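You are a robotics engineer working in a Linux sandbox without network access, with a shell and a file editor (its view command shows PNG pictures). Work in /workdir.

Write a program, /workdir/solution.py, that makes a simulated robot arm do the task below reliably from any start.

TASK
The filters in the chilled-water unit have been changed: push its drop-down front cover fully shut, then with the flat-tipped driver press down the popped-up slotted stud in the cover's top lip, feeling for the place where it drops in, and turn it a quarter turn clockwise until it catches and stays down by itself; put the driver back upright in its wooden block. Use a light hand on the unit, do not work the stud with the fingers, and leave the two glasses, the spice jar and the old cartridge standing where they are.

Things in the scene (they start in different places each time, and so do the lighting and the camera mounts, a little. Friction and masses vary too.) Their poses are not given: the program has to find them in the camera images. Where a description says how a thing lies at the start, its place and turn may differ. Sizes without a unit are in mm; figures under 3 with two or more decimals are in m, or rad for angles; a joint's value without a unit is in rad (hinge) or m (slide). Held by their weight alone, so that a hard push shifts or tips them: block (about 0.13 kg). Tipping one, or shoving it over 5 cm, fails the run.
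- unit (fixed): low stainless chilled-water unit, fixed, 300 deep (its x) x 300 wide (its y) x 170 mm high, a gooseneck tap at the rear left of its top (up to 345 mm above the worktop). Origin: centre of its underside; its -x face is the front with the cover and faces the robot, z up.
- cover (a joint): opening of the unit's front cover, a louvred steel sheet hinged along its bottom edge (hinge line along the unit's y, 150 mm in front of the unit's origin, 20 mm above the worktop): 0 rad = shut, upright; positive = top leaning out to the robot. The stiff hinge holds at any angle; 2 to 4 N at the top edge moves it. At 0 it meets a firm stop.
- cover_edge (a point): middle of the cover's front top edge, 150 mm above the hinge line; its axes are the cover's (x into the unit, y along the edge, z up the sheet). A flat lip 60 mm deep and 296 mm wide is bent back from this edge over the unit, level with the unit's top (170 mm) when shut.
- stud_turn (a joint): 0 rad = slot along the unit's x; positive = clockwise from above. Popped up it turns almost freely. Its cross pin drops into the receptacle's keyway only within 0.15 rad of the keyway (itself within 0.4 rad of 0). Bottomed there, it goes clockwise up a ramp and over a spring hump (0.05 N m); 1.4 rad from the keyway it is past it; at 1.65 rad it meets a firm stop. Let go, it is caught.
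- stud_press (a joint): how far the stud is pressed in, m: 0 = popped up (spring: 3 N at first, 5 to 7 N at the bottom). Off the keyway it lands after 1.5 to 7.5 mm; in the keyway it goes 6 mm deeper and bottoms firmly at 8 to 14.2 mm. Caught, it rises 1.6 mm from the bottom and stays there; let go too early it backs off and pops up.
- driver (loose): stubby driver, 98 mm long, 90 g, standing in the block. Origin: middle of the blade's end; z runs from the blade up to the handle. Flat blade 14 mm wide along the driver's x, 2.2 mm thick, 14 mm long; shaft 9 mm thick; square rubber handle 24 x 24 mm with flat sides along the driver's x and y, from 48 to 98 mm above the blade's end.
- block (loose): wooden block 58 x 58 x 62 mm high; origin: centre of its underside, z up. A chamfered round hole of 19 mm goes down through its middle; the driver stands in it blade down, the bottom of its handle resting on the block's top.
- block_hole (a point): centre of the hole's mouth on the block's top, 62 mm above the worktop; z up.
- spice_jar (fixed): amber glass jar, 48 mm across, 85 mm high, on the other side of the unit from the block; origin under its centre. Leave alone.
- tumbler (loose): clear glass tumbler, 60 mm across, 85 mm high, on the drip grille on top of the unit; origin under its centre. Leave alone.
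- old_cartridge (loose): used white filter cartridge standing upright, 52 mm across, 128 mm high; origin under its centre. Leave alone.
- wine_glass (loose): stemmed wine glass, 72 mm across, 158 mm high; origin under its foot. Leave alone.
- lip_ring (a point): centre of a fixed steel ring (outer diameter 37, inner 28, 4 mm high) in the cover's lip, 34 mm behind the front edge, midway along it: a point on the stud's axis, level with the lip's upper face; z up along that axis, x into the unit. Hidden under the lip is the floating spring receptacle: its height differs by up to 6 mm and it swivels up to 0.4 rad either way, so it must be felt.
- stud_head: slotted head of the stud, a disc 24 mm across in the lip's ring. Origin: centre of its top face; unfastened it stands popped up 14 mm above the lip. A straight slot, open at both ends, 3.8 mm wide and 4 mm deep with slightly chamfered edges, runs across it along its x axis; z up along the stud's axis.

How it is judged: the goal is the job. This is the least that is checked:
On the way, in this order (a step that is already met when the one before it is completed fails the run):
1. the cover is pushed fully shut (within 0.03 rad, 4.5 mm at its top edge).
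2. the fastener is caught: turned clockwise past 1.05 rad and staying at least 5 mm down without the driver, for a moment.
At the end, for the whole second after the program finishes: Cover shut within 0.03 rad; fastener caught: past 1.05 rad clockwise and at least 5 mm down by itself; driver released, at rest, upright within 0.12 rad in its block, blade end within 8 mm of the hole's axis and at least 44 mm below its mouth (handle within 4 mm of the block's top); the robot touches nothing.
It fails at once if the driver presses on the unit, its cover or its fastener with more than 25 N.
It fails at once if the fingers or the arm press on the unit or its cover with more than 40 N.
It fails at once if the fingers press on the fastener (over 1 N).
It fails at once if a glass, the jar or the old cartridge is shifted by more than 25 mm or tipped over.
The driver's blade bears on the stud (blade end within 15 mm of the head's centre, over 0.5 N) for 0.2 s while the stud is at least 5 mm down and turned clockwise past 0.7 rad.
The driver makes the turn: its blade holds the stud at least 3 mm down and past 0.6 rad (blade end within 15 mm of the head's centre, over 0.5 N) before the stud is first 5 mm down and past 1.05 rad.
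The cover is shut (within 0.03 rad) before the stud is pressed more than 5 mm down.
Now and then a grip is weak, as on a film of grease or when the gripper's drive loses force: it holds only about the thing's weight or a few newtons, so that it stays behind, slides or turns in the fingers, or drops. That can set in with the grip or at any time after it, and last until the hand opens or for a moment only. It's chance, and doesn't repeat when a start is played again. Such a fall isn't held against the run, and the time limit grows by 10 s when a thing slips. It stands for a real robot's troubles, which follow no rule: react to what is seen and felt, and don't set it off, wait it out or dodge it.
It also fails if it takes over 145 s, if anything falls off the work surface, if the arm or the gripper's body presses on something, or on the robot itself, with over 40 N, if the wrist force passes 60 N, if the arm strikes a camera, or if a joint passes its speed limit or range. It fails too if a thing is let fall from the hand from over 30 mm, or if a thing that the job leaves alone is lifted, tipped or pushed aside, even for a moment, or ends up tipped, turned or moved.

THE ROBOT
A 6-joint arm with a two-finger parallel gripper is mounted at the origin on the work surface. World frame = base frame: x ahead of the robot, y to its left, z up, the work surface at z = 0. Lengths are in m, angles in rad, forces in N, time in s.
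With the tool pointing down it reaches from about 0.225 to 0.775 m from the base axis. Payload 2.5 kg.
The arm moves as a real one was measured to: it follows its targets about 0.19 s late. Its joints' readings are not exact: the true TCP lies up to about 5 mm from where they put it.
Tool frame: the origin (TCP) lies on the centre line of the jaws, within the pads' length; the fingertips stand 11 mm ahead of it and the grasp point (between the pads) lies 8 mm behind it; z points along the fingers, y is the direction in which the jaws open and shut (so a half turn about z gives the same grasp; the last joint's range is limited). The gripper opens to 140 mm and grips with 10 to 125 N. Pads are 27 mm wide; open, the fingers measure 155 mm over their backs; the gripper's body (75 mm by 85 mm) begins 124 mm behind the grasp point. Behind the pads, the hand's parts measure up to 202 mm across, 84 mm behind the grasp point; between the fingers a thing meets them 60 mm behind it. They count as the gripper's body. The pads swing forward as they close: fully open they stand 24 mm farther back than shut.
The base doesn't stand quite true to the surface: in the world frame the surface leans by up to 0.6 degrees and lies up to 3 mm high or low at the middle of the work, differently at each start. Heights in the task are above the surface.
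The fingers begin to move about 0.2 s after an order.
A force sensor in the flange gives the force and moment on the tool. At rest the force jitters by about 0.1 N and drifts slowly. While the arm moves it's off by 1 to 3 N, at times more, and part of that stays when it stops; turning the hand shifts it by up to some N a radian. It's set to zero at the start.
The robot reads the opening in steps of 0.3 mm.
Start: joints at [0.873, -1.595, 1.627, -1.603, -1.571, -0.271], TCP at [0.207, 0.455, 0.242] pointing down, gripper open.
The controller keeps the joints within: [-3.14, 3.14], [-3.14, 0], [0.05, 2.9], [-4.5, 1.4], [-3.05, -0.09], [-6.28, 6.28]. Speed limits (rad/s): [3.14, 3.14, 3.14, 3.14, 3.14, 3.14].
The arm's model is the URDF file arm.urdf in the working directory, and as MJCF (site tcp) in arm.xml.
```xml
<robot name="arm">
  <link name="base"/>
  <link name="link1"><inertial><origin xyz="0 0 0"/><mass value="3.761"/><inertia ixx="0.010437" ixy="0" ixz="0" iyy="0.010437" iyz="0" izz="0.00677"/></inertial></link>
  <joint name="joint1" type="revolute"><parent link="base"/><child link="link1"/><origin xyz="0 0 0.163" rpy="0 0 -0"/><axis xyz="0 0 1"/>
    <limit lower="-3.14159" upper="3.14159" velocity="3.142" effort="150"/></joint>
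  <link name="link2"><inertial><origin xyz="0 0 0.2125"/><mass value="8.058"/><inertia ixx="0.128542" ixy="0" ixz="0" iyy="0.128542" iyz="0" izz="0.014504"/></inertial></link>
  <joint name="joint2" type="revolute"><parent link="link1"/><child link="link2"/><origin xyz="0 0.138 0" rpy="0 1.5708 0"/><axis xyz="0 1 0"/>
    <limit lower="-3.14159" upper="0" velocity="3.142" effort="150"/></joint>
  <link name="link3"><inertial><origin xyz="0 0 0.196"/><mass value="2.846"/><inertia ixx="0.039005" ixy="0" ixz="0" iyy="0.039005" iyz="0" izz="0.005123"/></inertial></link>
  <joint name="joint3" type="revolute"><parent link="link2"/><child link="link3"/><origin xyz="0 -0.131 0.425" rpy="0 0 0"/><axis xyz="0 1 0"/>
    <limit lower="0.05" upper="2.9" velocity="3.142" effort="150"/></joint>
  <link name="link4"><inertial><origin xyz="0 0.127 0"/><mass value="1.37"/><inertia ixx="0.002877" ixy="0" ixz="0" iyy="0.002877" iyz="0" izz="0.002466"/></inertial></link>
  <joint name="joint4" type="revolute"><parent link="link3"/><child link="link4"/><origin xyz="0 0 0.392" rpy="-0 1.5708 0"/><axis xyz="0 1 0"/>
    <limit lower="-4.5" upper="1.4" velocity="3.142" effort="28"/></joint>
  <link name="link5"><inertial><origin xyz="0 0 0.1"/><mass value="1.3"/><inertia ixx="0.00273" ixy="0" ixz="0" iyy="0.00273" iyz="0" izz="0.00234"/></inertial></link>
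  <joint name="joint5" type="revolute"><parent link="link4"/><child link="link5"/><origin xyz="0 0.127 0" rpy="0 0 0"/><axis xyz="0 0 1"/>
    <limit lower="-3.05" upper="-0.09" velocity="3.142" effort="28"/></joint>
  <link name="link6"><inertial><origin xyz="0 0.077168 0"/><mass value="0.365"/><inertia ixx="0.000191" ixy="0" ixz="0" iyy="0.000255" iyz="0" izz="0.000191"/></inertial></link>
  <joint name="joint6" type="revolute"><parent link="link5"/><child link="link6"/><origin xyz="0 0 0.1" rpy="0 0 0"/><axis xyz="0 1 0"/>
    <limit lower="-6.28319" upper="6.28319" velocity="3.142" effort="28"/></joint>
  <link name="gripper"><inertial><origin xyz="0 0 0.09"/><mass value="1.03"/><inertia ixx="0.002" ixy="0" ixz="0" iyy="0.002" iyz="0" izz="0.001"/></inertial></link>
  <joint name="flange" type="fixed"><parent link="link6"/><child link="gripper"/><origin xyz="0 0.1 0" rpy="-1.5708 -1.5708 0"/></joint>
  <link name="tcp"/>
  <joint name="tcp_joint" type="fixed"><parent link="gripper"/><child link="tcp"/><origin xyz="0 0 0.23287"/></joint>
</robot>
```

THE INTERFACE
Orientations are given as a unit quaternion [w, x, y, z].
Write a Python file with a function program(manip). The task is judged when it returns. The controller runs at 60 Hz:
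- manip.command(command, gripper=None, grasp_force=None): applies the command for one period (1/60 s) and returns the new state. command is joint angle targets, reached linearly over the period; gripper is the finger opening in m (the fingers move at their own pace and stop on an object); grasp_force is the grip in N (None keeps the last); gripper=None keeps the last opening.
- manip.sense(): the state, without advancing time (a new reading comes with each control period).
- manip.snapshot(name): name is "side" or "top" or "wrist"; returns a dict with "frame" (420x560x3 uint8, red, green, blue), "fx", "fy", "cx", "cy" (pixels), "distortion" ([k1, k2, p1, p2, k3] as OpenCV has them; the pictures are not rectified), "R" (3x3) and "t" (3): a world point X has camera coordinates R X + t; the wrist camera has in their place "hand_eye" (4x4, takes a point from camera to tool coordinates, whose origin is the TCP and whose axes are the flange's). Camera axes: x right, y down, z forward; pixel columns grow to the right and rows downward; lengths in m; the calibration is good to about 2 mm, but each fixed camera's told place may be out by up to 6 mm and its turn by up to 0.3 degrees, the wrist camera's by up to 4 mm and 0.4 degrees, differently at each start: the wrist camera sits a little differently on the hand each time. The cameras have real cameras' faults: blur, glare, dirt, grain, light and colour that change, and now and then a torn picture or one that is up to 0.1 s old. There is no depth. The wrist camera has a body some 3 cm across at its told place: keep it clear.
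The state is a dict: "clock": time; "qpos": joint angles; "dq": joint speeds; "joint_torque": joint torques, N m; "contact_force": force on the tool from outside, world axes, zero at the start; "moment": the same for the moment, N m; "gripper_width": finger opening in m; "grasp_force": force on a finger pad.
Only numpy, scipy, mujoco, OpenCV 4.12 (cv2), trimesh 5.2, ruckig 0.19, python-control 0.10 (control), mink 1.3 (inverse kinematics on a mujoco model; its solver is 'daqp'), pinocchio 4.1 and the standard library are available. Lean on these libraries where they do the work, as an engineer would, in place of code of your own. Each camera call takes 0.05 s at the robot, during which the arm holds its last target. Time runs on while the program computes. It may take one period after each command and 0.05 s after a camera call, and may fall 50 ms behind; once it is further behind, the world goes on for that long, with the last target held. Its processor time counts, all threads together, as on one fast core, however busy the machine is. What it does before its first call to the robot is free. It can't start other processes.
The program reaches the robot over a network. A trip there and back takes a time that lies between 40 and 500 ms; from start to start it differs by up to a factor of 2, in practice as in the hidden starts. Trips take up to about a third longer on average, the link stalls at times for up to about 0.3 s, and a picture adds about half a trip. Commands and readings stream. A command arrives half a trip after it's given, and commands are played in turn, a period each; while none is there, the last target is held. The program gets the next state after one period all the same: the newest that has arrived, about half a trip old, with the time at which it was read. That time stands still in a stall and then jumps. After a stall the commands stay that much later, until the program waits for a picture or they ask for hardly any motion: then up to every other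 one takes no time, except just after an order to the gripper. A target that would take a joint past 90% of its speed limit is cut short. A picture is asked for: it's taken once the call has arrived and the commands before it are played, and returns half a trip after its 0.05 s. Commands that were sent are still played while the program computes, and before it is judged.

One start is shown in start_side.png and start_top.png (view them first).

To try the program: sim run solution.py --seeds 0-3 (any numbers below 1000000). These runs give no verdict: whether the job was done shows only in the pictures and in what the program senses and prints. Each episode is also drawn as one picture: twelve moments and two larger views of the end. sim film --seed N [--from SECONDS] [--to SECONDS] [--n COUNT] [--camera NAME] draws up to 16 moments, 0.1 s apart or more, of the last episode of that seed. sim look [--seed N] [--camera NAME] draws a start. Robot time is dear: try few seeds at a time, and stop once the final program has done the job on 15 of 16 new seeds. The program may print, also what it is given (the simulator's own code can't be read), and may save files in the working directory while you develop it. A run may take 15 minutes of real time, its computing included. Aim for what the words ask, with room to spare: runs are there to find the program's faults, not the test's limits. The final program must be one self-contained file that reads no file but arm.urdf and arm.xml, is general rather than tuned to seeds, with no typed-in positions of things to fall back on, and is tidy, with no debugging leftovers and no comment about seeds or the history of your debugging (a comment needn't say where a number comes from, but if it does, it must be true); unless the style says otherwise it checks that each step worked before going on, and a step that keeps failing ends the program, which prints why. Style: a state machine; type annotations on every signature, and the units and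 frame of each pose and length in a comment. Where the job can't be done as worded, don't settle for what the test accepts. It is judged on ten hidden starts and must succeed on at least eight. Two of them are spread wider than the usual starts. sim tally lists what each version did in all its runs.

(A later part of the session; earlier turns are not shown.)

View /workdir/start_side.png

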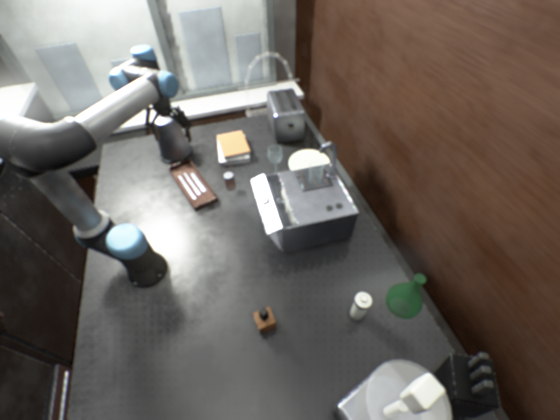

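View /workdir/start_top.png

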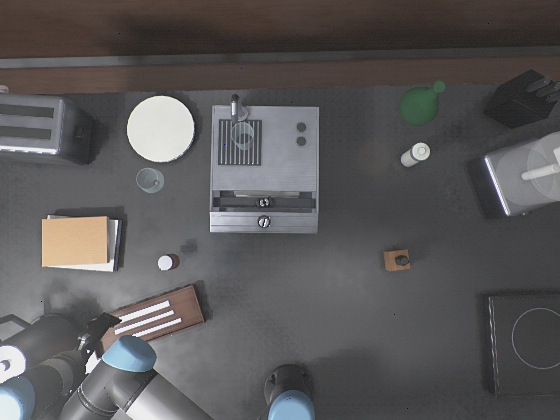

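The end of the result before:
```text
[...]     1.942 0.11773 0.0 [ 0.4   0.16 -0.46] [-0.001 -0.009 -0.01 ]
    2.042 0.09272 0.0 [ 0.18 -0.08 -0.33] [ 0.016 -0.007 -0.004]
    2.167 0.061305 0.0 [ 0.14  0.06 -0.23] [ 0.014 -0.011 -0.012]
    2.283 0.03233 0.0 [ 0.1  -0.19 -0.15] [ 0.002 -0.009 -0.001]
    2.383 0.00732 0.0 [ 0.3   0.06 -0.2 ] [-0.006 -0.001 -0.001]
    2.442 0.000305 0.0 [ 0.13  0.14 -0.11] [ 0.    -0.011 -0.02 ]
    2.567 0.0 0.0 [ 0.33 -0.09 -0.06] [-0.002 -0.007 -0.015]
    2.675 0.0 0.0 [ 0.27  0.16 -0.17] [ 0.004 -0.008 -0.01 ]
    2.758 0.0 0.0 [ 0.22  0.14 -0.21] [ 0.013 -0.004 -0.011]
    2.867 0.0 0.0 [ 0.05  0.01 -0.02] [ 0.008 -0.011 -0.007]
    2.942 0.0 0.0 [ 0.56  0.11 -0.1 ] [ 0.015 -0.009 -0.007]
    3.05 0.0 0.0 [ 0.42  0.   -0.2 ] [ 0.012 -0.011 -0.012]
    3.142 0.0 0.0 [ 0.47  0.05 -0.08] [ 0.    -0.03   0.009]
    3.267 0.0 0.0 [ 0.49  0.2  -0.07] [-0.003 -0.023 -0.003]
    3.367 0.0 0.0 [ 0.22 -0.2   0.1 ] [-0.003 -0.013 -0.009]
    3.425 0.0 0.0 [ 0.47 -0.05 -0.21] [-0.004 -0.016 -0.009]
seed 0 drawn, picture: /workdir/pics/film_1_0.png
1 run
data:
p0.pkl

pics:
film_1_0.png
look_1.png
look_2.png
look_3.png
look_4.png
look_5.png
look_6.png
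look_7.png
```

```bash
cd /workdir; python -c "
import pickle,cv2,numpy as np
o=pickle.load(open('data/p0.pkl','rb'))
im=np.vstack([np.hstack([o['side']['frame'],o['top']['frame']]),np.hstack([o['wrist']['frame'],o['closed']['frame']])])
cv2.imwrite('/tmp/m.png',cv2.resize(im[...,::-1],None,fx=1.5,fy=1.5,interpolation=cv2.INTER_CUBIC))
for n in ('side','top'):
  c=o[n];print(-c['R'].T@c['t'])
c=o['top']
def bp(u,v,z):
  d=c['R'].T@np.array([(u-c['cx'])/c['fx'],(v-c['cy'])/c['fy'],1]);p=-c['R'].T@c['t'];return p+d*(z-p[2])/d[2]
for a in [(248,231,.17),(252,209,.15),(211,106,.17),(319,121,.17),(309,198,.17),(145,261,.062),(361,266,.085),(420,168,.128),(131,186,.158)]: print(a,bp(*a))
import mujoco
m=mujoco.MjModel.from_xml_path('arm.xml');d=mujoco.MjData(m);d.qpos[:]=o['s']['qpos'];mujoco.mj_forward(m,d);print(d.site_xpos,d.site_xmat.reshape(3,3))
"
```

View /tmp/m.png

View /workdir/pics/film_1_0.png

```text
[ 0.34491711 -0.70860157  0.99010573]
[4.58184092e-01 1.25031565e-03 1.26783327e+00]
(248, 231, 0.17) [0.48954662 0.09082401 0.17      ]
(252, 209, 0.15) [0.55141111 0.08122268 0.15      ]
(211, 106, 0.17) [0.84025587 0.19419645 0.17      ]
(319, 121, 0.17) [ 0.79476818 -0.10768463  0.17      ]
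(309, 198, 0.17) [ 0.57887342 -0.07690336  0.17      ]
(145, 261, 0.062) [0.40549977 0.40712594 0.062     ]
(361, 266, 0.085) [ 0.38747383 -0.23201676  0.085     ]
(420, 168, 0.128) [ 0.66753327 -0.39923562  0.128     ]
(131, 186, 0.158) [0.61768051 0.41803216 0.158     ]
[[0.20697777 0.45515682 0.24219272]] [[ 4.13946013e-01  9.10301433e-01  3.79665456e-06]
 [ 9.10301433e-01 -4.13946013e-01 -6.69542167e-06]
 [-4.52324193e-06  6.22764319e-06 -1.00000000e+00]]
```

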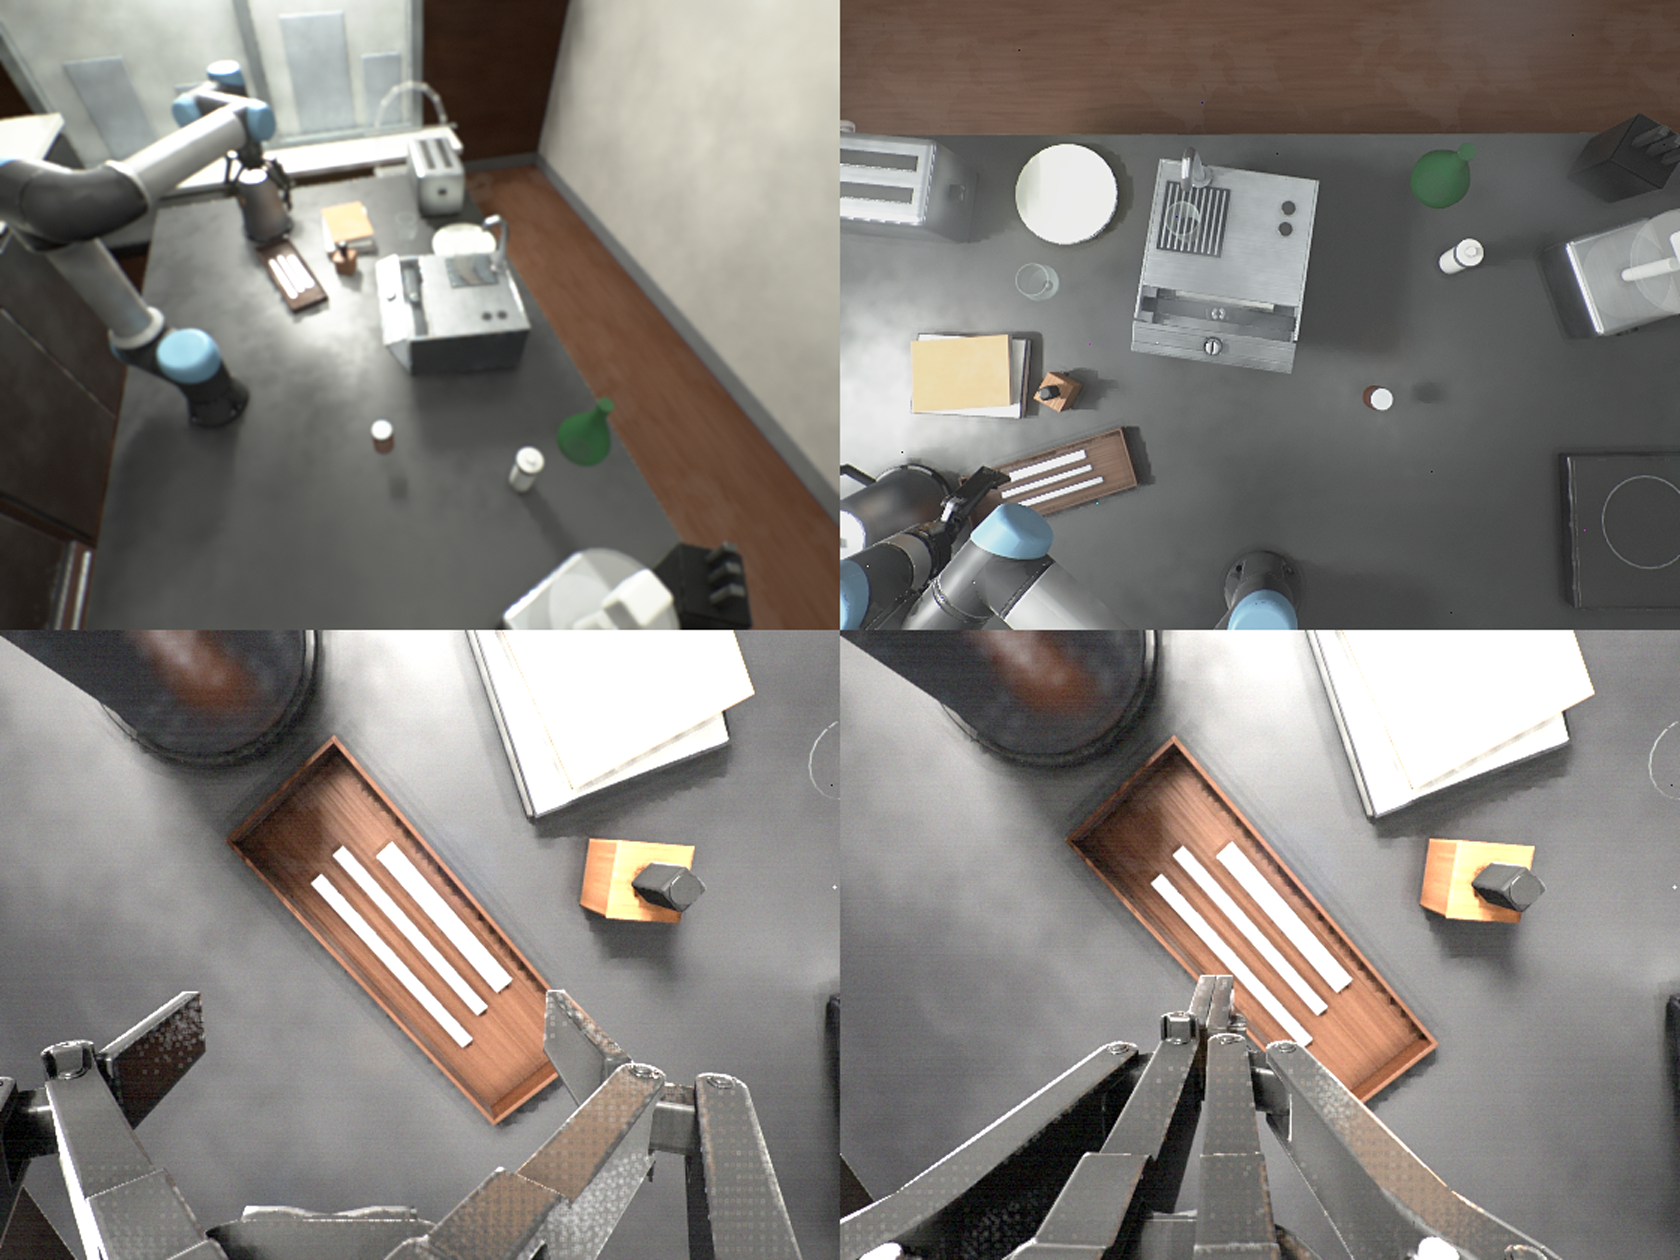

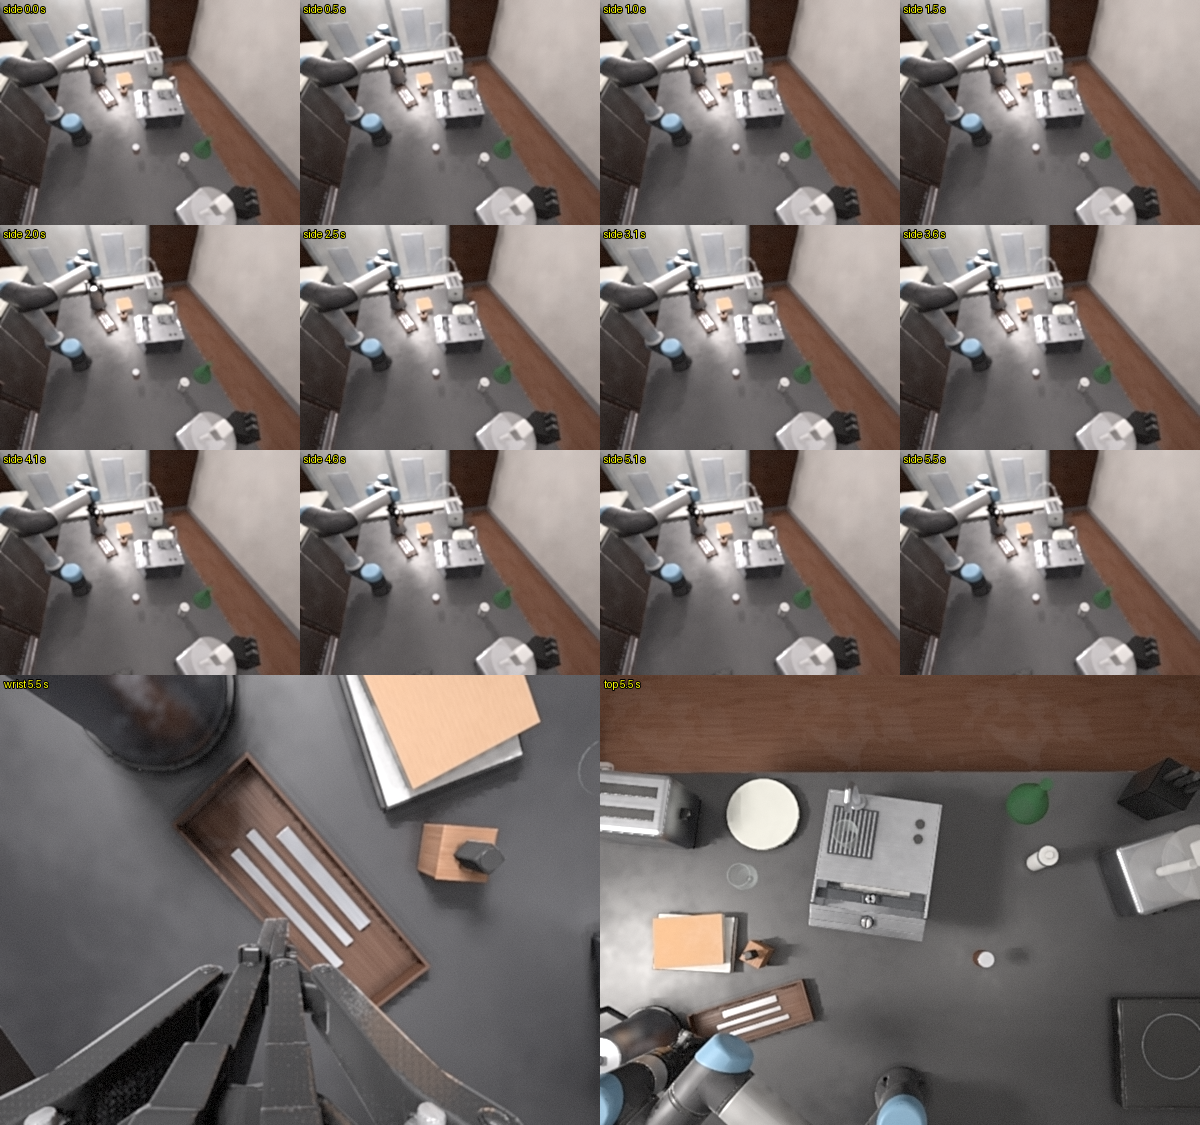

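```bash
cd /workdir; mkdir -p data/top; for s in $(seq 0 29); do f=$(sim look --seed $s --camera top | awk '{print $2}'); mv $f data/top/$s.png; done; python -c "
import cv2,numpy as np
ims=[cv2.imread(f'data/top/{i}.png')[60:340,60:480] for i in range(6,30)]
cv2.imwrite('/tmp/m.png',np.vstack([np.hstack(ims[i:i+4]) for i in range(0,24,4)]))"
```

View /tmp/m.png

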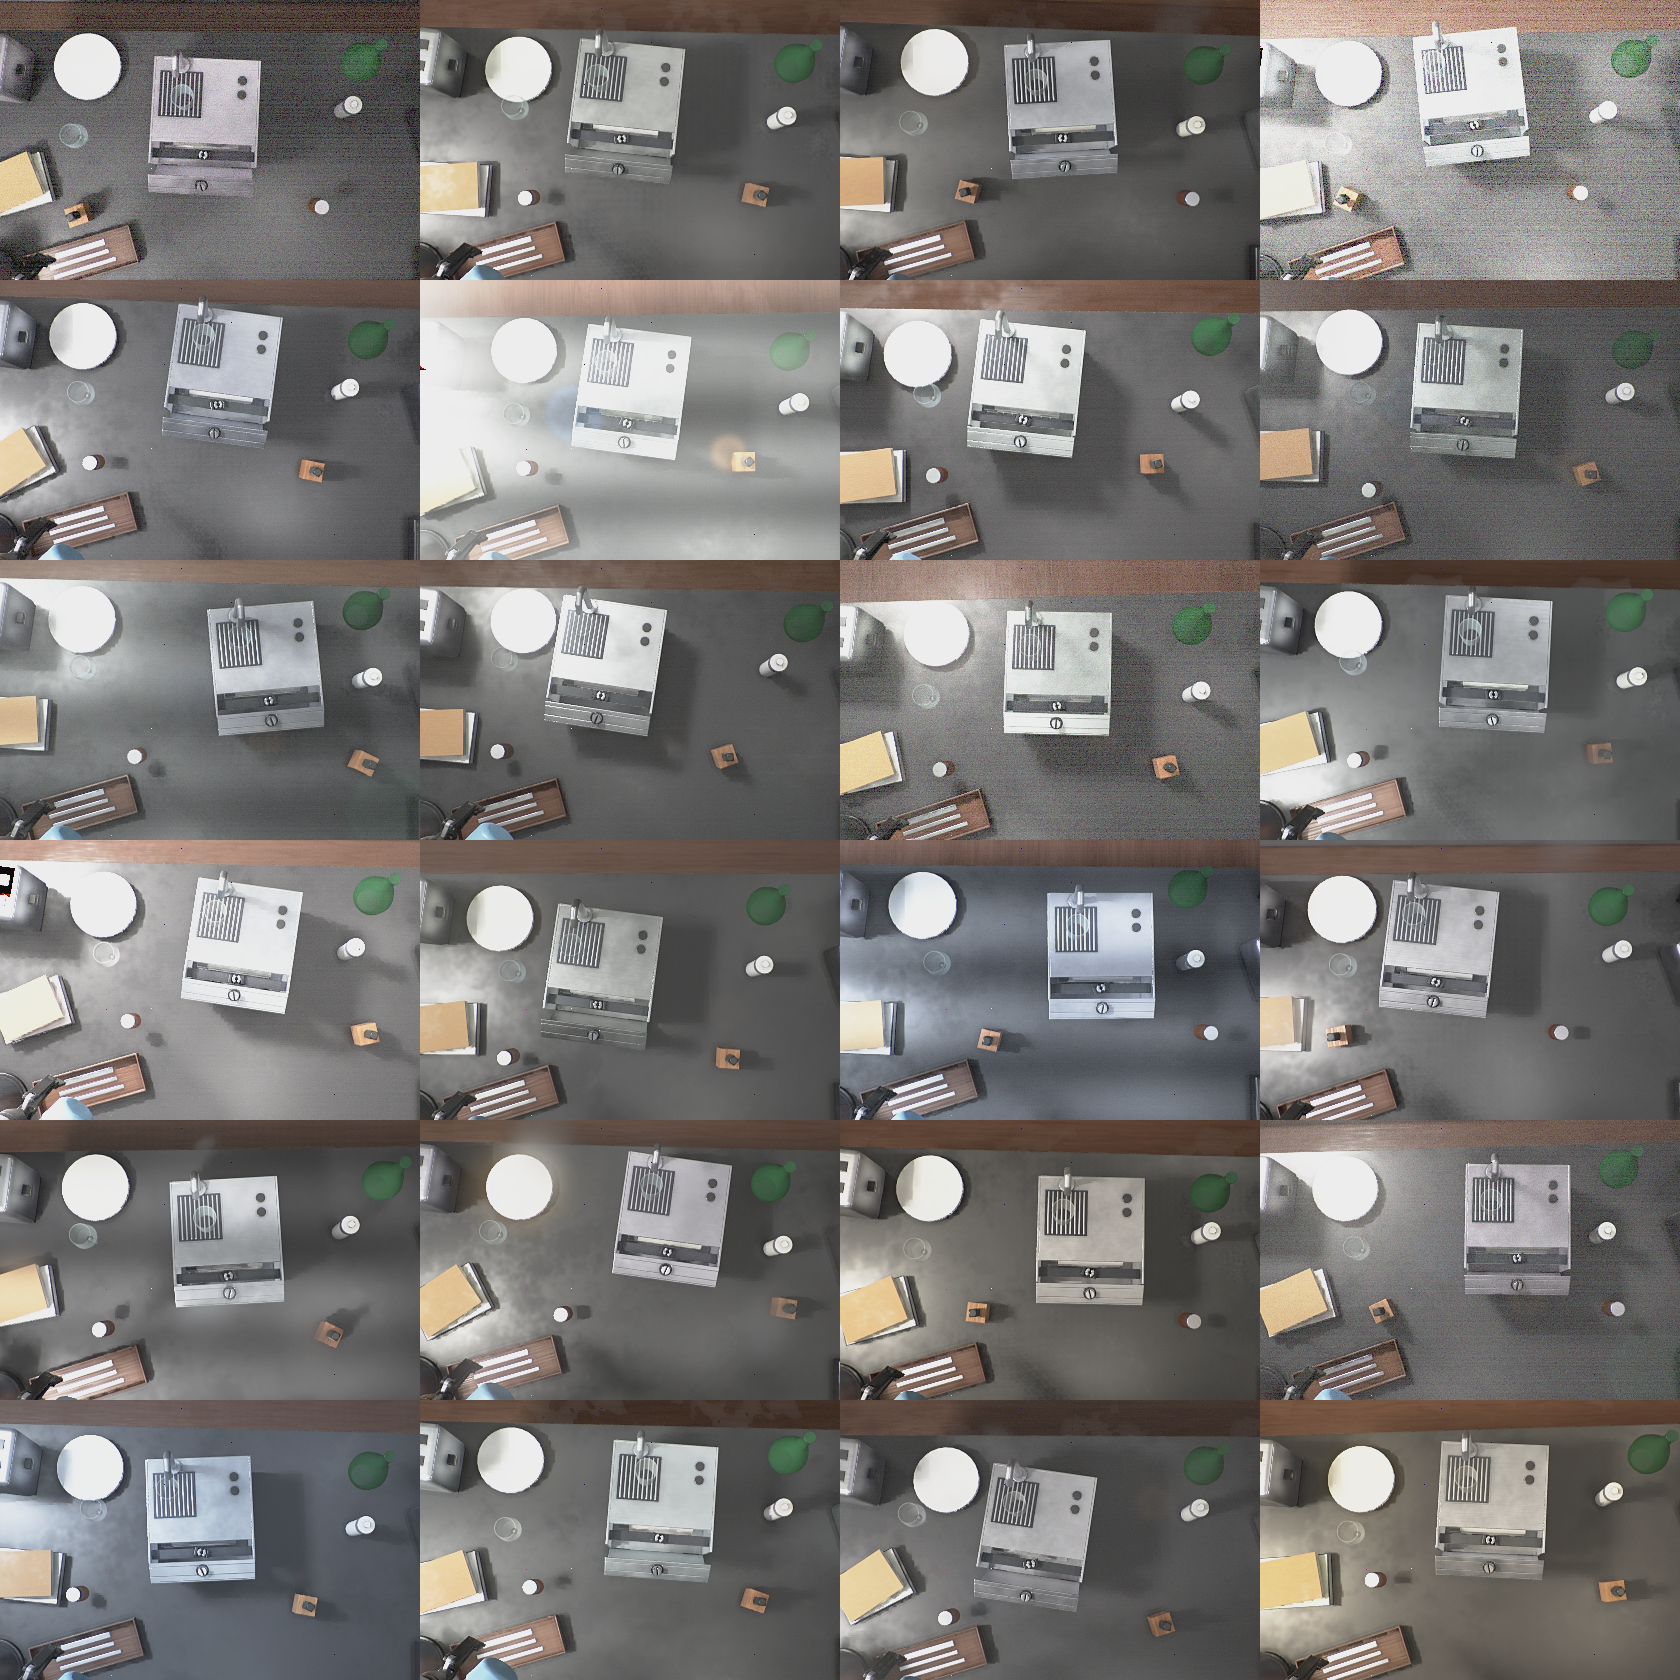

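```bash
cd /workdir; cat > dev/avg.py <<'E'
import pickle,cv2,numpy as np
c=pickle.load(open('data/p0.pkl','rb'))['top']
def rect(img,ctr,yaw,z,half,res):
    n=int(2*half/res); a=(np.arange(n)-(n-1)/2)*res
    X,Y=np.meshgrid(-a,-a,indexing='ij')
    P=np.stack([ctr[0]+np.cos(yaw)*X-np.sin(yaw)*Y,ctr[1]+np.sin(yaw)*X+np.cos(yaw)*Y,0*X+z],-1)@c['R'].T+c['t']
    return cv2.remap(img,(P[...,0]/P[...,2]*c['fx']+c['cx']).astype('f4'),(P[...,1]/P[...,2]*c['fy']+c['cy']).astype('f4'),cv2.INTER_CUBIC)
def bp(g): 
    g=g.astype('f4').mean(2); return cv2.GaussianBlur(g,(0,0),1)-cv2.GaussianBlur(g,(0,0),6)
yaw0=-np.arctan2(.0455,.302); ctr=np.array([.8175,.0433])-.15*np.array([np.cos(yaw0),np.sin(yaw0)])
T=bp(rect(cv2.imread('data/top/0.png'),ctr,yaw0,.17,.16,.002))[:130]
acc=[]
for s in range(30):
    im=cv2.imread(f'data/top/{s}.png');best=(-1,)
    for y in np.arange(-.3,.3,.01):
        r=cv2.matchTemplate(bp(rect(im,(.67,0),y,.17,.34,.002)),T,cv2.TM_CCOEFF_NORMED)
        _,v,_,l=cv2.minMaxLoc(r)
        if v>best[0]:
            d=-np.array([l[1]-90,l[0]-90])*.002
            best=(v,y,np.array([.67,0])+np.array([[np.cos(y),-np.sin(y)],[np.sin(y),np.cos(y)]])@d)
    print(s,best); acc.append(rect(im,best[2],best[1],.17,.25,.0005).astype('f4'))
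a=np.mean(acc,0).astype('u1')
for k in range(0,1000,100): cv2.line(a,(k,0),(k,12),(0,0,255));cv2.line(a,(0,k),(12,k),(0,0,255))
cv2.imwrite('/tmp/m.png',a)
E
python dev/avg.py
```

View /tmp/m.png

```text
0 (0.9457505345344543, np.float64(-0.13999999999999985), array([0.6690286 , 0.06476925]))
1 (0.5773053169250488, np.float64(0.1500000000000004), array([ 0.70709014, -0.00450794]))
2 (0.7414391040802002, np.float64(-0.15999999999999986), array([0.69497346, 0.06687545]))
3 (0.6973822116851807, np.float64(-0.009999999999999731), array([ 0.68563921, -0.0361582 ]))
4 (0.5680968165397644, np.float64(-0.14999999999999986), array([ 0.70207894, -0.05541608]))
5 (0.7045303583145142, np.float64(-0.059999999999999776), array([0.72043931, 0.13922599]))
6 (0.785433828830719, np.float64(-0.059999999999999776), array([0.65279433, 0.0471165 ]))
7 (0.8529238700866699, np.float64(-0.11999999999999983), array([0.69734855, 0.04303553]))
8 (0.7821300029754639, np.float64(0.05000000000000032), array([0.69786505, 0.00339692]))
9 (0.5905583500862122, np.float64(0.09000000000000036), array([0.73140413, 0.031647  ]))
10 (0.7034109830856323, np.float64(-0.14999999999999986), array([ 0.7338791 , -0.00560896]))
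11 (0.590757429599762, np.float64(-0.14999999999999986), array([0.67981802, 0.02481142]))
12 (0.7864450216293335, np.float64(-0.11999999999999983), array([0.6936455, 0.0958587]))
13 (0.7012599110603333, np.float64(-0.0799999999999998), array([0.68930524, 0.04058704]))
14 (0.7405703663825989, np.float64(0.08000000000000035), array([ 0.68971761, -0.12081066]))
15 (0.6066702604293823, np.float64(-0.15999999999999986), array([0.70172746, 0.09617364]))
16 (0.6356803774833679, np.float64(-0.03999999999999976), array([0.67239829, 0.00991202]))
17 (0.7805405855178833, np.float64(-0.059999999999999776), array([ 0.70964579, -0.04045011]))
18 (0.6943206191062927, np.float64(-0.15999999999999986), array([ 0.69298809, -0.05840846]))
19 (0.7121619582176208, np.float64(-0.12999999999999984), array([0.6234697 , 0.10693424]))
20 (0.6531722545623779, np.float64(2.7755575615628914e-16), array([ 0.668, -0.11 ]))
21 (0.8584105968475342, np.float64(-0.11999999999999983), array([0.69008289, 0.11643315]))
22 (0.7876227498054504, np.float64(0.05000000000000032), array([ 0.65052479, -0.01098709]))
23 (0.633841872215271, np.float64(-0.14999999999999986), array([ 0.71113971, -0.08914889]))
24 (0.7298668026924133, np.float64(-0.03999999999999976), array([ 0.65680885, -0.07953612]))
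25 (0.6028616428375244, np.float64(-0.02999999999999975), array([ 0.69298875, -0.10073489]))
26 (0.6401944160461426, np.float64(0.030000000000000304), array([0.65620567, 0.05961306]))
27 (0.6904085874557495, np.float64(-0.0799999999999998), array([ 0.69542883, -0.05821834]))
28 (0.66981041431427, np.float64(-0.15999999999999986), array([0.62229991, 0.06847409]))
29 (0.8102405667304993, np.float64(-0.059999999999999776), array([ 0.69427422, -0.02950868]))
```

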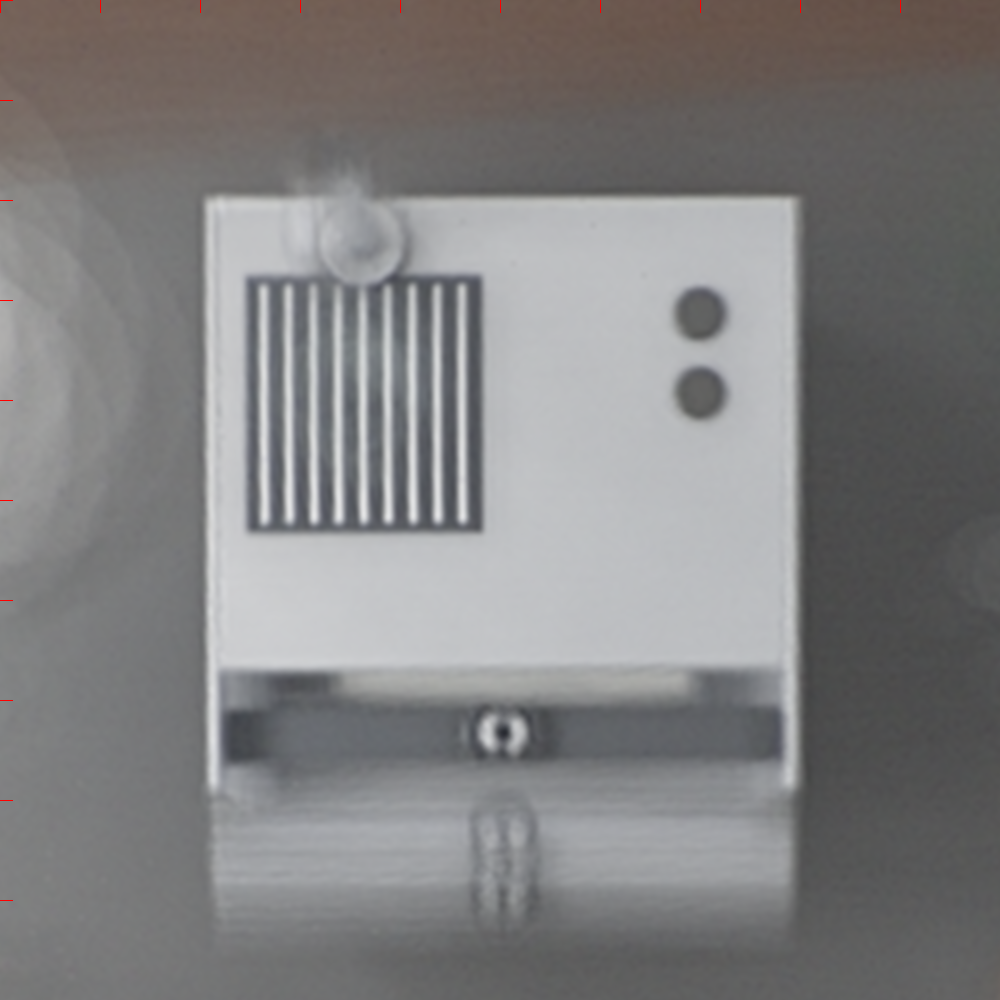

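```bash
cd /workdir; cat > dev/a_base.py <<'E'
from __future__ import annotations

import enum
from collections import deque
from dataclasses import dataclass
from typing import Any, Callable, Iterator

import cv2
import mink
import mujoco
import numpy as np
import ruckig
from scipy import optimize

Array = np.ndarray
cv2.setNumThreads(1)
DT = 1 / 60
UNIT_TOP=0.170
BLOCK_TOP=0.062

def wrap(angle: float, period: float = 2 * np.pi) -> float:
    return (angle + period / 2) % period - period / 2

def rot_z(yaw: float) -> Array:
    c, s = np.cos(yaw), np.sin(yaw)
    return np.array([[c, -s, 0.0], [s, c, 0.0], [0.0, 0.0, 1.0]])

def tool_down(yaw: float) -> Array:
    return rot_z(yaw) @ np.diag([1.0, -1.0, -1.0])

@dataclass
class View:
    image: Array
    K: Array
    distortion: Array
    R: Array
    t: Array

    @property
    def eye(self) -> Array:
        return -self.R.T @ self.t

    def project(self, points: Array) -> Array:
        cam = points @ self.R.T + self.t
        x, y = cam[..., 0] / cam[..., 2], cam[..., 1] / cam[..., 2]
        k1, k2, p1, p2, k3 = self.distortion
        r2 = np.minimum(x * x + y * y, 1.5)
        radial = 1 + r2 * (k1 + r2 * (k2 + r2 * k3))
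        u = x * radial + 2 * p1 * x * y + p2 * (r2 + 2 * x * x)
        v = y * radial + 2 * p2 * x * y + p1 * (r2 + 2 * y * y)
        return np.stack([self.K[0, 0] * u + self.K[0, 2], self.K[1, 1] * v + self.K[1, 2]], -1)

    def plan(self, centre: Array, yaw: float, half: float, res: float, image=None) -> Array:
        n = int(round(half / res))
        a = np.arange(-n, n + 1) * res
        grid = np.stack([*np.meshgrid(a, a), np.zeros((len(a), len(a)))], -1)
        pixels = self.project(centre + grid @ rot_z(yaw).T).astype(np.float32)
        return cv2.remap(self.image if image is None else image, pixels, None, cv2.INTER_CUBIC, borderMode=cv2.BORDER_REPLICATE)

def make_view(shot, pose=None):
    K=np.array([[shot['fx'],0,shot['cx']],[0,shot['fy'],shot['cy']],[0,0,1.]])
    if 'hand_eye' in shot:
        T=np.linalg.inv(pose@shot['hand_eye']);R,t=T[:3,:3],T[:3,3]
    else: R,t=shot['R'],shot['t']
    return View(shot['frame'].astype(np.float32),K,np.array(shot['distortion']),R,t)

def band_pass(grey: Array, fine: float, coarse: float) -> Array:
    return cv2.GaussianBlur(grey, (0, 0), fine) - cv2.GaussianBlur(grey, (0, 0), coarse)

def unit_template(res: float) -> Array:
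    n = int(round(0.17 / res))
    a = np.arange(-4 * n, 4 * n + 1) * res / 4
    x, y = np.meshgrid(a, a)
    shade = np.full(x.shape, 0.3, np.float32)
    shade[(abs(x) < 0.150) & (abs(y) < 0.150)] = 1.0
    shade[(x < -0.086) & (abs(y) < 0.142)] = 0.55
    shade[(abs(x + 0.118) < 0.014) & (abs(y) < 0.142)] = 0.3
    shade[(abs(x - 0.047) < 0.064) & (abs(y - 0.069) < 0.059)] = 0.45
    for button in (0.052, 0.092):
        shade[np.hypot(x - button, y + 0.099) < 0.013] = 0.25
    return cv2.GaussianBlur(shade, (0, 0), 2)[::4, ::4]

def match_unit(view, centre, yaws, reach, res):
    template = band_pass(unit_template(res), 0.004 / res, 0.016 / res)
    n = len(template) // 2
    cut = n - int(0.130 / res)
    template = template[:, cut:]
    grey = view.image.mean(2)
    best = (-1.0, centre, 0.0)
    for yaw in yaws:
        plan = band_pass(view.plan(centre, yaw, n * res + reach, res, grey), 0.004 / res, 0.016 / res)
        plan = plan / np.sqrt(cv2.GaussianBlur(plan * plan, (0, 0), 0.03 / res) + 9.0)
        scores = cv2.matchTemplate(plan[:, cut:], template, cv2.TM_CCOEFF_NORMED)
        _, score, _, at = cv2.minMaxLoc(scores)
        if score > best[0]:
            shift = (np.array(at) - len(scores) // 2) * res
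            best = (score, centre + rot_z(yaw) @ [*shift, 0.0], yaw)
    return best

def find_unit(view):
    _, centre, yaw = match_unit(view, np.array([0.65, 0.0, UNIT_TOP]), np.arange(-0.7, 0.71, 0.07), 0.36, 0.006)
    return match_unit(view, centre, yaw + np.arange(-0.06, 0.061, 0.01), 0.016, 0.002)

def find_blocks(view):
    res=0.003; centre=np.array([0.42,0,BLOCK_TOP])
    plan=view.plan(centre,0,0.6,res)
    plan=cv2.GaussianBlur(plan,(0,0),1.0)
    warm=(plan[...,0]-plan[...,2])/(plan.mean(2)+60)
    warm=np.clip(warm-np.median(warm),0,0.3)
    a=np.arange(-22,23)*res; x,y=np.meshgrid(a,a)
    best=np.full(warm.shape,-1.,'f4'); 
    for yaw in np.arange(6)*np.pi/12:
        c,s=np.cos(yaw),np.sin(yaw)
        box=np.maximum(abs(c*x+s*y),abs(c*y-s*x))
        T=((box<0.031)&(np.hypot(x,y)>0.014)).astype('f4')
        sc=cv2.matchTemplate(cv2.copyMakeBorder(warm,22,22,22,22,cv2.BORDER_REPLICATE),T,cv2.TM_CCOEFF_NORMED)
        best=np.maximum(best,sc)
    best*=np.clip(cv2.blur(warm,(17,17))/0.08,0,1)
    grey=plan.mean(2)
    out=[]
    for k in range(3):
        _,v,_,at=cv2.minMaxLoc(best)
        core=grey[at[1]-2:at[1]+3,at[0]-2:at[0]+3].mean()/grey[max(at[1]-9,0):at[1]+10,max(at[0]-9,0):at[0]+10].mean()
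        out.append((v,centre+[*(np.array(at)-len(best)//2)*res,0],core))
        cv2.circle(best,at,20,-1,-1)
    return out

class Arm:
    def __init__(self, manip):
        self.manip=manip
        self.model=mujoco.MjModel.from_xml_path('arm.xml')
        self.cfg=mink.Configuration(self.model)
        self.task=mink.FrameTask('tcp','site',position_cost=1.0,orientation_cost=1.0)
        self.data=mujoco.MjData(self.model)
        self.state=manip.sense()
        self.cfg.update(np.array(self.state['qpos']))
        T=self.fk(self.state['qpos'])
        self.target=np.array([*T[:3,3],np.arctan2(T[1,0],T[0,0])])
        self.log=[];self.shots=[];self.tag=''
    def fk(self,q):
        self.data.qpos[:]=q; mujoco.mj_kinematics(self.model,self.data)
        T=np.eye(4);T[:3,:3]=self.data.site_xmat[0].reshape(3,3);T[:3,3]=self.data.site_xpos[0];return T
    def step(self,target=None,grip=None,force=None):
        if target is not None:
            self.target=np.array(target,float)
            self.task.set_target(mink.SE3.from_rotation_and_translation(mink.SO3.from_matrix(tool_down(target[3])),self.target[:3]))
            for _ in range(2):
                self.cfg.integrate_inplace(mink.solve_ik(self.cfg,[self.task],1.0,'daqp',1e-9,limits=[]),1.0)
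        s=self.state=self.manip.command(self.cfg.q,gripper=grip,grasp_force=force)
        T=self.fk(s['qpos']); self.pose=np.array([*T[:3,3],self.target[3]+wrap(np.arctan2(T[1,0],T[0,0])-self.target[3])])
        self.log.append((self.tag,np.r_[s['clock'],self.target,self.pose,s['contact_force'],s['moment'],s['gripper_width'],s['grasp_force'],s['joint_torque']]))
    def hold(self,t):
        for _ in range(int(t/DT)): self.step()
    def move(self,goal,speed=0.35,turn=1.5):
        otg=ruckig.Ruckig(4,DT);inp=ruckig.InputParameter(4);tr=ruckig.Trajectory(4)
        inp.current_position=self.target;inp.target_position=goal
        inp.max_velocity=[speed]*3+[turn];inp.max_acceleration=[0.9]*3+[4];inp.max_jerk=[6]*3+[25]
        inp.synchronization=ruckig.Synchronization.Phase
        otg.calculate(inp,tr)
        for t in np.arange(DT,tr.duration+DT,DT): self.step(tr.at_time(min(t,tr.duration))[0])
    def look(self,name,wait=0.5):
        self.hold(wait)
        shot=self.manip.snapshot(name); self.step()
        T=self.fk(self.state['qpos'])
        self.shots.append((self.tag,name,shot,T,self.target.copy(),self.state['clock']))
        return make_view(shot,T)
E
cat > dev/t1.py <<'E'
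import sys,time,pickle; sys.path.insert(0,'dev')
from a_base import *
c=pickle.load(open('data/p0.pkl','rb'))['top']
np.set_printoptions(precision=3,suppress=True)
for s in range(30):
    c['frame']=cv2.imread(f'data/top/{s}.png')[...,::-1]; v=make_view(c)
    t=time.process_time();u=find_unit(v);t1=time.process_time();b=find_blocks(v)
    print(s,round(u[0],2),u[1][:2],round(u[2],2),[(round(x[0],2),x[1][:2],round(float(x[2]),2)) for x in b],round(t1-t,2),round(time.process_time()-t1,2))
E
python dev/t1.py
```

```text
0 0.79 [0.671 0.064] -0.15 [(0.76, array([0.408, 0.414]), 0.45), (0.5, array([0.285, 0.303]), 1.03), (0.42, array([0.411, 0.54 ]), 1.0)] 0.44 0.07
1 0.81 [ 0.709 -0.004] 0.14 [(0.73, array([ 0.447, -0.417]), 0.71), (0.54, array([0.252, 0.273]), 1.02), (0.44, array([0.174, 0.522]), 1.06)] 0.4 0.09
2 0.76 [0.695 0.064] -0.15 [(0.74, array([0.447, 0.444]), 0.42), (0.49, array([0.276, 0.294]), 1.03), (0.42, array([0.444, 0.588]), 1.01)] 0.44 0.09
3 0.79 [ 0.686 -0.038] -0.01 [(0.83, array([0.453, 0.342]), 0.48), (0.54, array([ 0.447, -0.351]), 1.55), (0.51, array([0.312, 0.27 ]), 1.04)] 0.41 0.09
4 0.74 [ 0.703 -0.056] -0.15 [(0.76, array([ 0.42 , -0.387]), 0.77), (0.5, array([0.282, 0.279]), 1.02), (0.48, array([0.474, 0.531]), 0.99)] 0.4 0.08
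5 0.78 [0.722 0.137] -0.07 [(0.8, array([0.429, 0.468]), 0.5), (0.53, array([0.699, 0.285]), 1.0), (0.53, array([0.273, 0.288]), 1.04)] 0.41 0.08
6 0.86 [0.653 0.046] -0.05 [(0.73, array([0.366, 0.429]), 0.36), (0.52, array([0.291, 0.303]), 1.01), (0.47, array([ 0.387, -0.285]), 1.47)] 0.41 0.08
7 0.78 [0.696 0.04 ] -0.12 [(0.8, array([ 0.42 , -0.342]), 0.81), (0.52, array([0.489, 0.528]), 1.0), (0.5, array([0.303, 0.282]), 1.06)] 0.4 0.08
8 0.8 [0.698 0.003] 0.05 [(0.9, array([0.432, 0.285]), 0.59), (0.54, array([ 0.411, -0.375]), 1.53), (0.51, array([0.306, 0.312]), 1.06)] 0.41 0.08
9 0.8 [0.732 0.03 ] 0.1 [(0.6, array([0.417, 0.387]), 1.34), (0.49, array([0.255, 0.273]), 1.03), (0.46, array([-0.078,  0.495]), 1.13)] 0.39 0.07
10 0.77 [ 0.736 -0.006] -0.15 [(0.81, array([ 0.432, -0.273]), 0.8), (0.53, array([0.33 , 0.303]), 1.03), (0.47, array([0.219, 0.537]), 0.97)] 0.33 0.06
11 0.82 [0.68  0.024] -0.14 [(0.56, array([0.27 , 0.264]), 1.02), (0.55, array([ 0.459, -0.306]), 0.96), (0.43, array([ 0.486, -0.252]), 0.98)] 0.34 0.06
12 0.86 [0.694 0.095] -0.12 [(0.83, array([ 0.453, -0.273]), 0.8), (0.54, array([0.261, 0.288]), 1.05), (0.51, array([0.423, 0.369]), 1.41)] 0.34 0.07
13 0.83 [0.689 0.039] -0.07 [(0.8, array([ 0.423, -0.315]), 0.81), (0.53, array([0.285, 0.279]), 1.01), (0.46, array([0.186, 0.507]), 1.05)] 0.4 0.08
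14 0.83 [ 0.691 -0.121] 0.07 [(0.73, array([ 0.396, -0.426]), 0.78), (0.53, array([0.309, 0.303]), 1.03), (0.49, array([0.216, 0.534]), 1.02)] 0.47 0.07
15 0.77 [0.704 0.094] -0.17 [(0.87, array([ 0.414, -0.249]), 0.76), (0.52, array([0.285, 0.27 ]), 1.03), (0.42, array([0.456, 0.567]), 1.0)] 0.44 0.09
16 0.84 [0.675 0.008] -0.04 [(0.82, array([ 0.384, -0.315]), 0.71), (0.49, array([0.279, 0.267]), 1.16), (0.45, array([0.183, 0.507]), 0.9)] 0.45 0.09
17 0.76 [ 0.711 -0.042] -0.07 [(0.78, array([ 0.423, -0.354]), 0.86), (0.51, array([0.312, 0.279]), 1.04), (0.49, array([0.192, 0.513]), 1.14)] 0.43 0.09
18 0.83 [ 0.694 -0.061] -0.16 [(0.74, array([ 0.42 , -0.429]), 0.76), (0.54, array([0.297, 0.267]), 1.03), (0.45, array([0.246, 0.522]), 0.81)] 0.44 0.08
19 0.82 [0.622 0.105] -0.14 [(0.84, array([ 0.351, -0.258]), 0.72), (0.51, array([0.279, 0.297]), 1.04), (0.42, array([0.42 , 0.552]), 1.0)] 0.36 0.06
20 0.83 [ 0.668 -0.11 ] -0.01 [(0.91, array([0.408, 0.219]), 0.66), (0.55, array([ 0.426, -0.429]), 1.45), (0.49, array([0.27 , 0.291]), 1.05)] 0.32 0.07
21 0.79 [0.69  0.113] -0.12 [(0.71, array([0.42 , 0.426]), 0.46), (0.51, array([0.147, 0.534]), 1.15), (0.5, array([0.279, 0.309]), 1.08)] 0.34 0.05
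22 0.85 [ 0.651 -0.014] 0.05 [(0.83, array([ 0.36 , -0.324]), 0.84), (0.51, array([0.291, 0.279]), 1.03), (0.47, array([0.543, 0.585]), 1.01)] 0.39 0.08
23 0.8 [ 0.712 -0.09 ] -0.15 [(0.77, array([ 0.438, -0.432]), 0.83), (0.52, array([0.807, 0.507]), 1.0), (0.52, array([0.324, 0.291]), 1.03)] 0.42 0.09
24 0.82 [ 0.656 -0.081] -0.04 [(0.87, array([0.429, 0.255]), 0.54), (0.56, array([ 0.402, -0.378]), 1.51), (0.5, array([0.294, 0.279]), 1.05)] 0.39 0.06
25 0.81 [ 0.694 -0.102] -0.02 [(0.87, array([0.435, 0.3  ]), 0.58), (0.53, array([0.282, 0.27 ]), 1.02), (0.45, array([ 0.438, -0.387]), 1.34)] 0.33 0.07
26 0.81 [0.658 0.06 ] 0.03 [(0.84, array([ 0.39 , -0.249]), 0.75), (0.66, array([0.429, 0.429]), 1.34), (0.51, array([0.309, 0.285]), 1.07)] 0.34 0.06
27 0.81 [ 0.696 -0.059] -0.08 [(0.79, array([ 0.402, -0.339]), 0.7), (0.53, array([0.321, 0.282]), 1.04), (0.43, array([0.45 , 0.537]), 1.0)] 0.31 0.07
28 0.82 [0.623 0.068] -0.16 [(0.85, array([ 0.333, -0.297]), 0.76), (0.51, array([0.288, 0.279]), 1.03), (0.38, array([0.456, 0.519]), 1.01)] 0.34 0.06
29 0.77 [ 0.696 -0.031] -0.06 [(0.75, array([ 0.432, -0.396]), 0.69), (0.51, array([0.279, 0.264]), 1.04), (0.42, array([0.516, 0.528]), 1.01)] 0.35 0.07
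```

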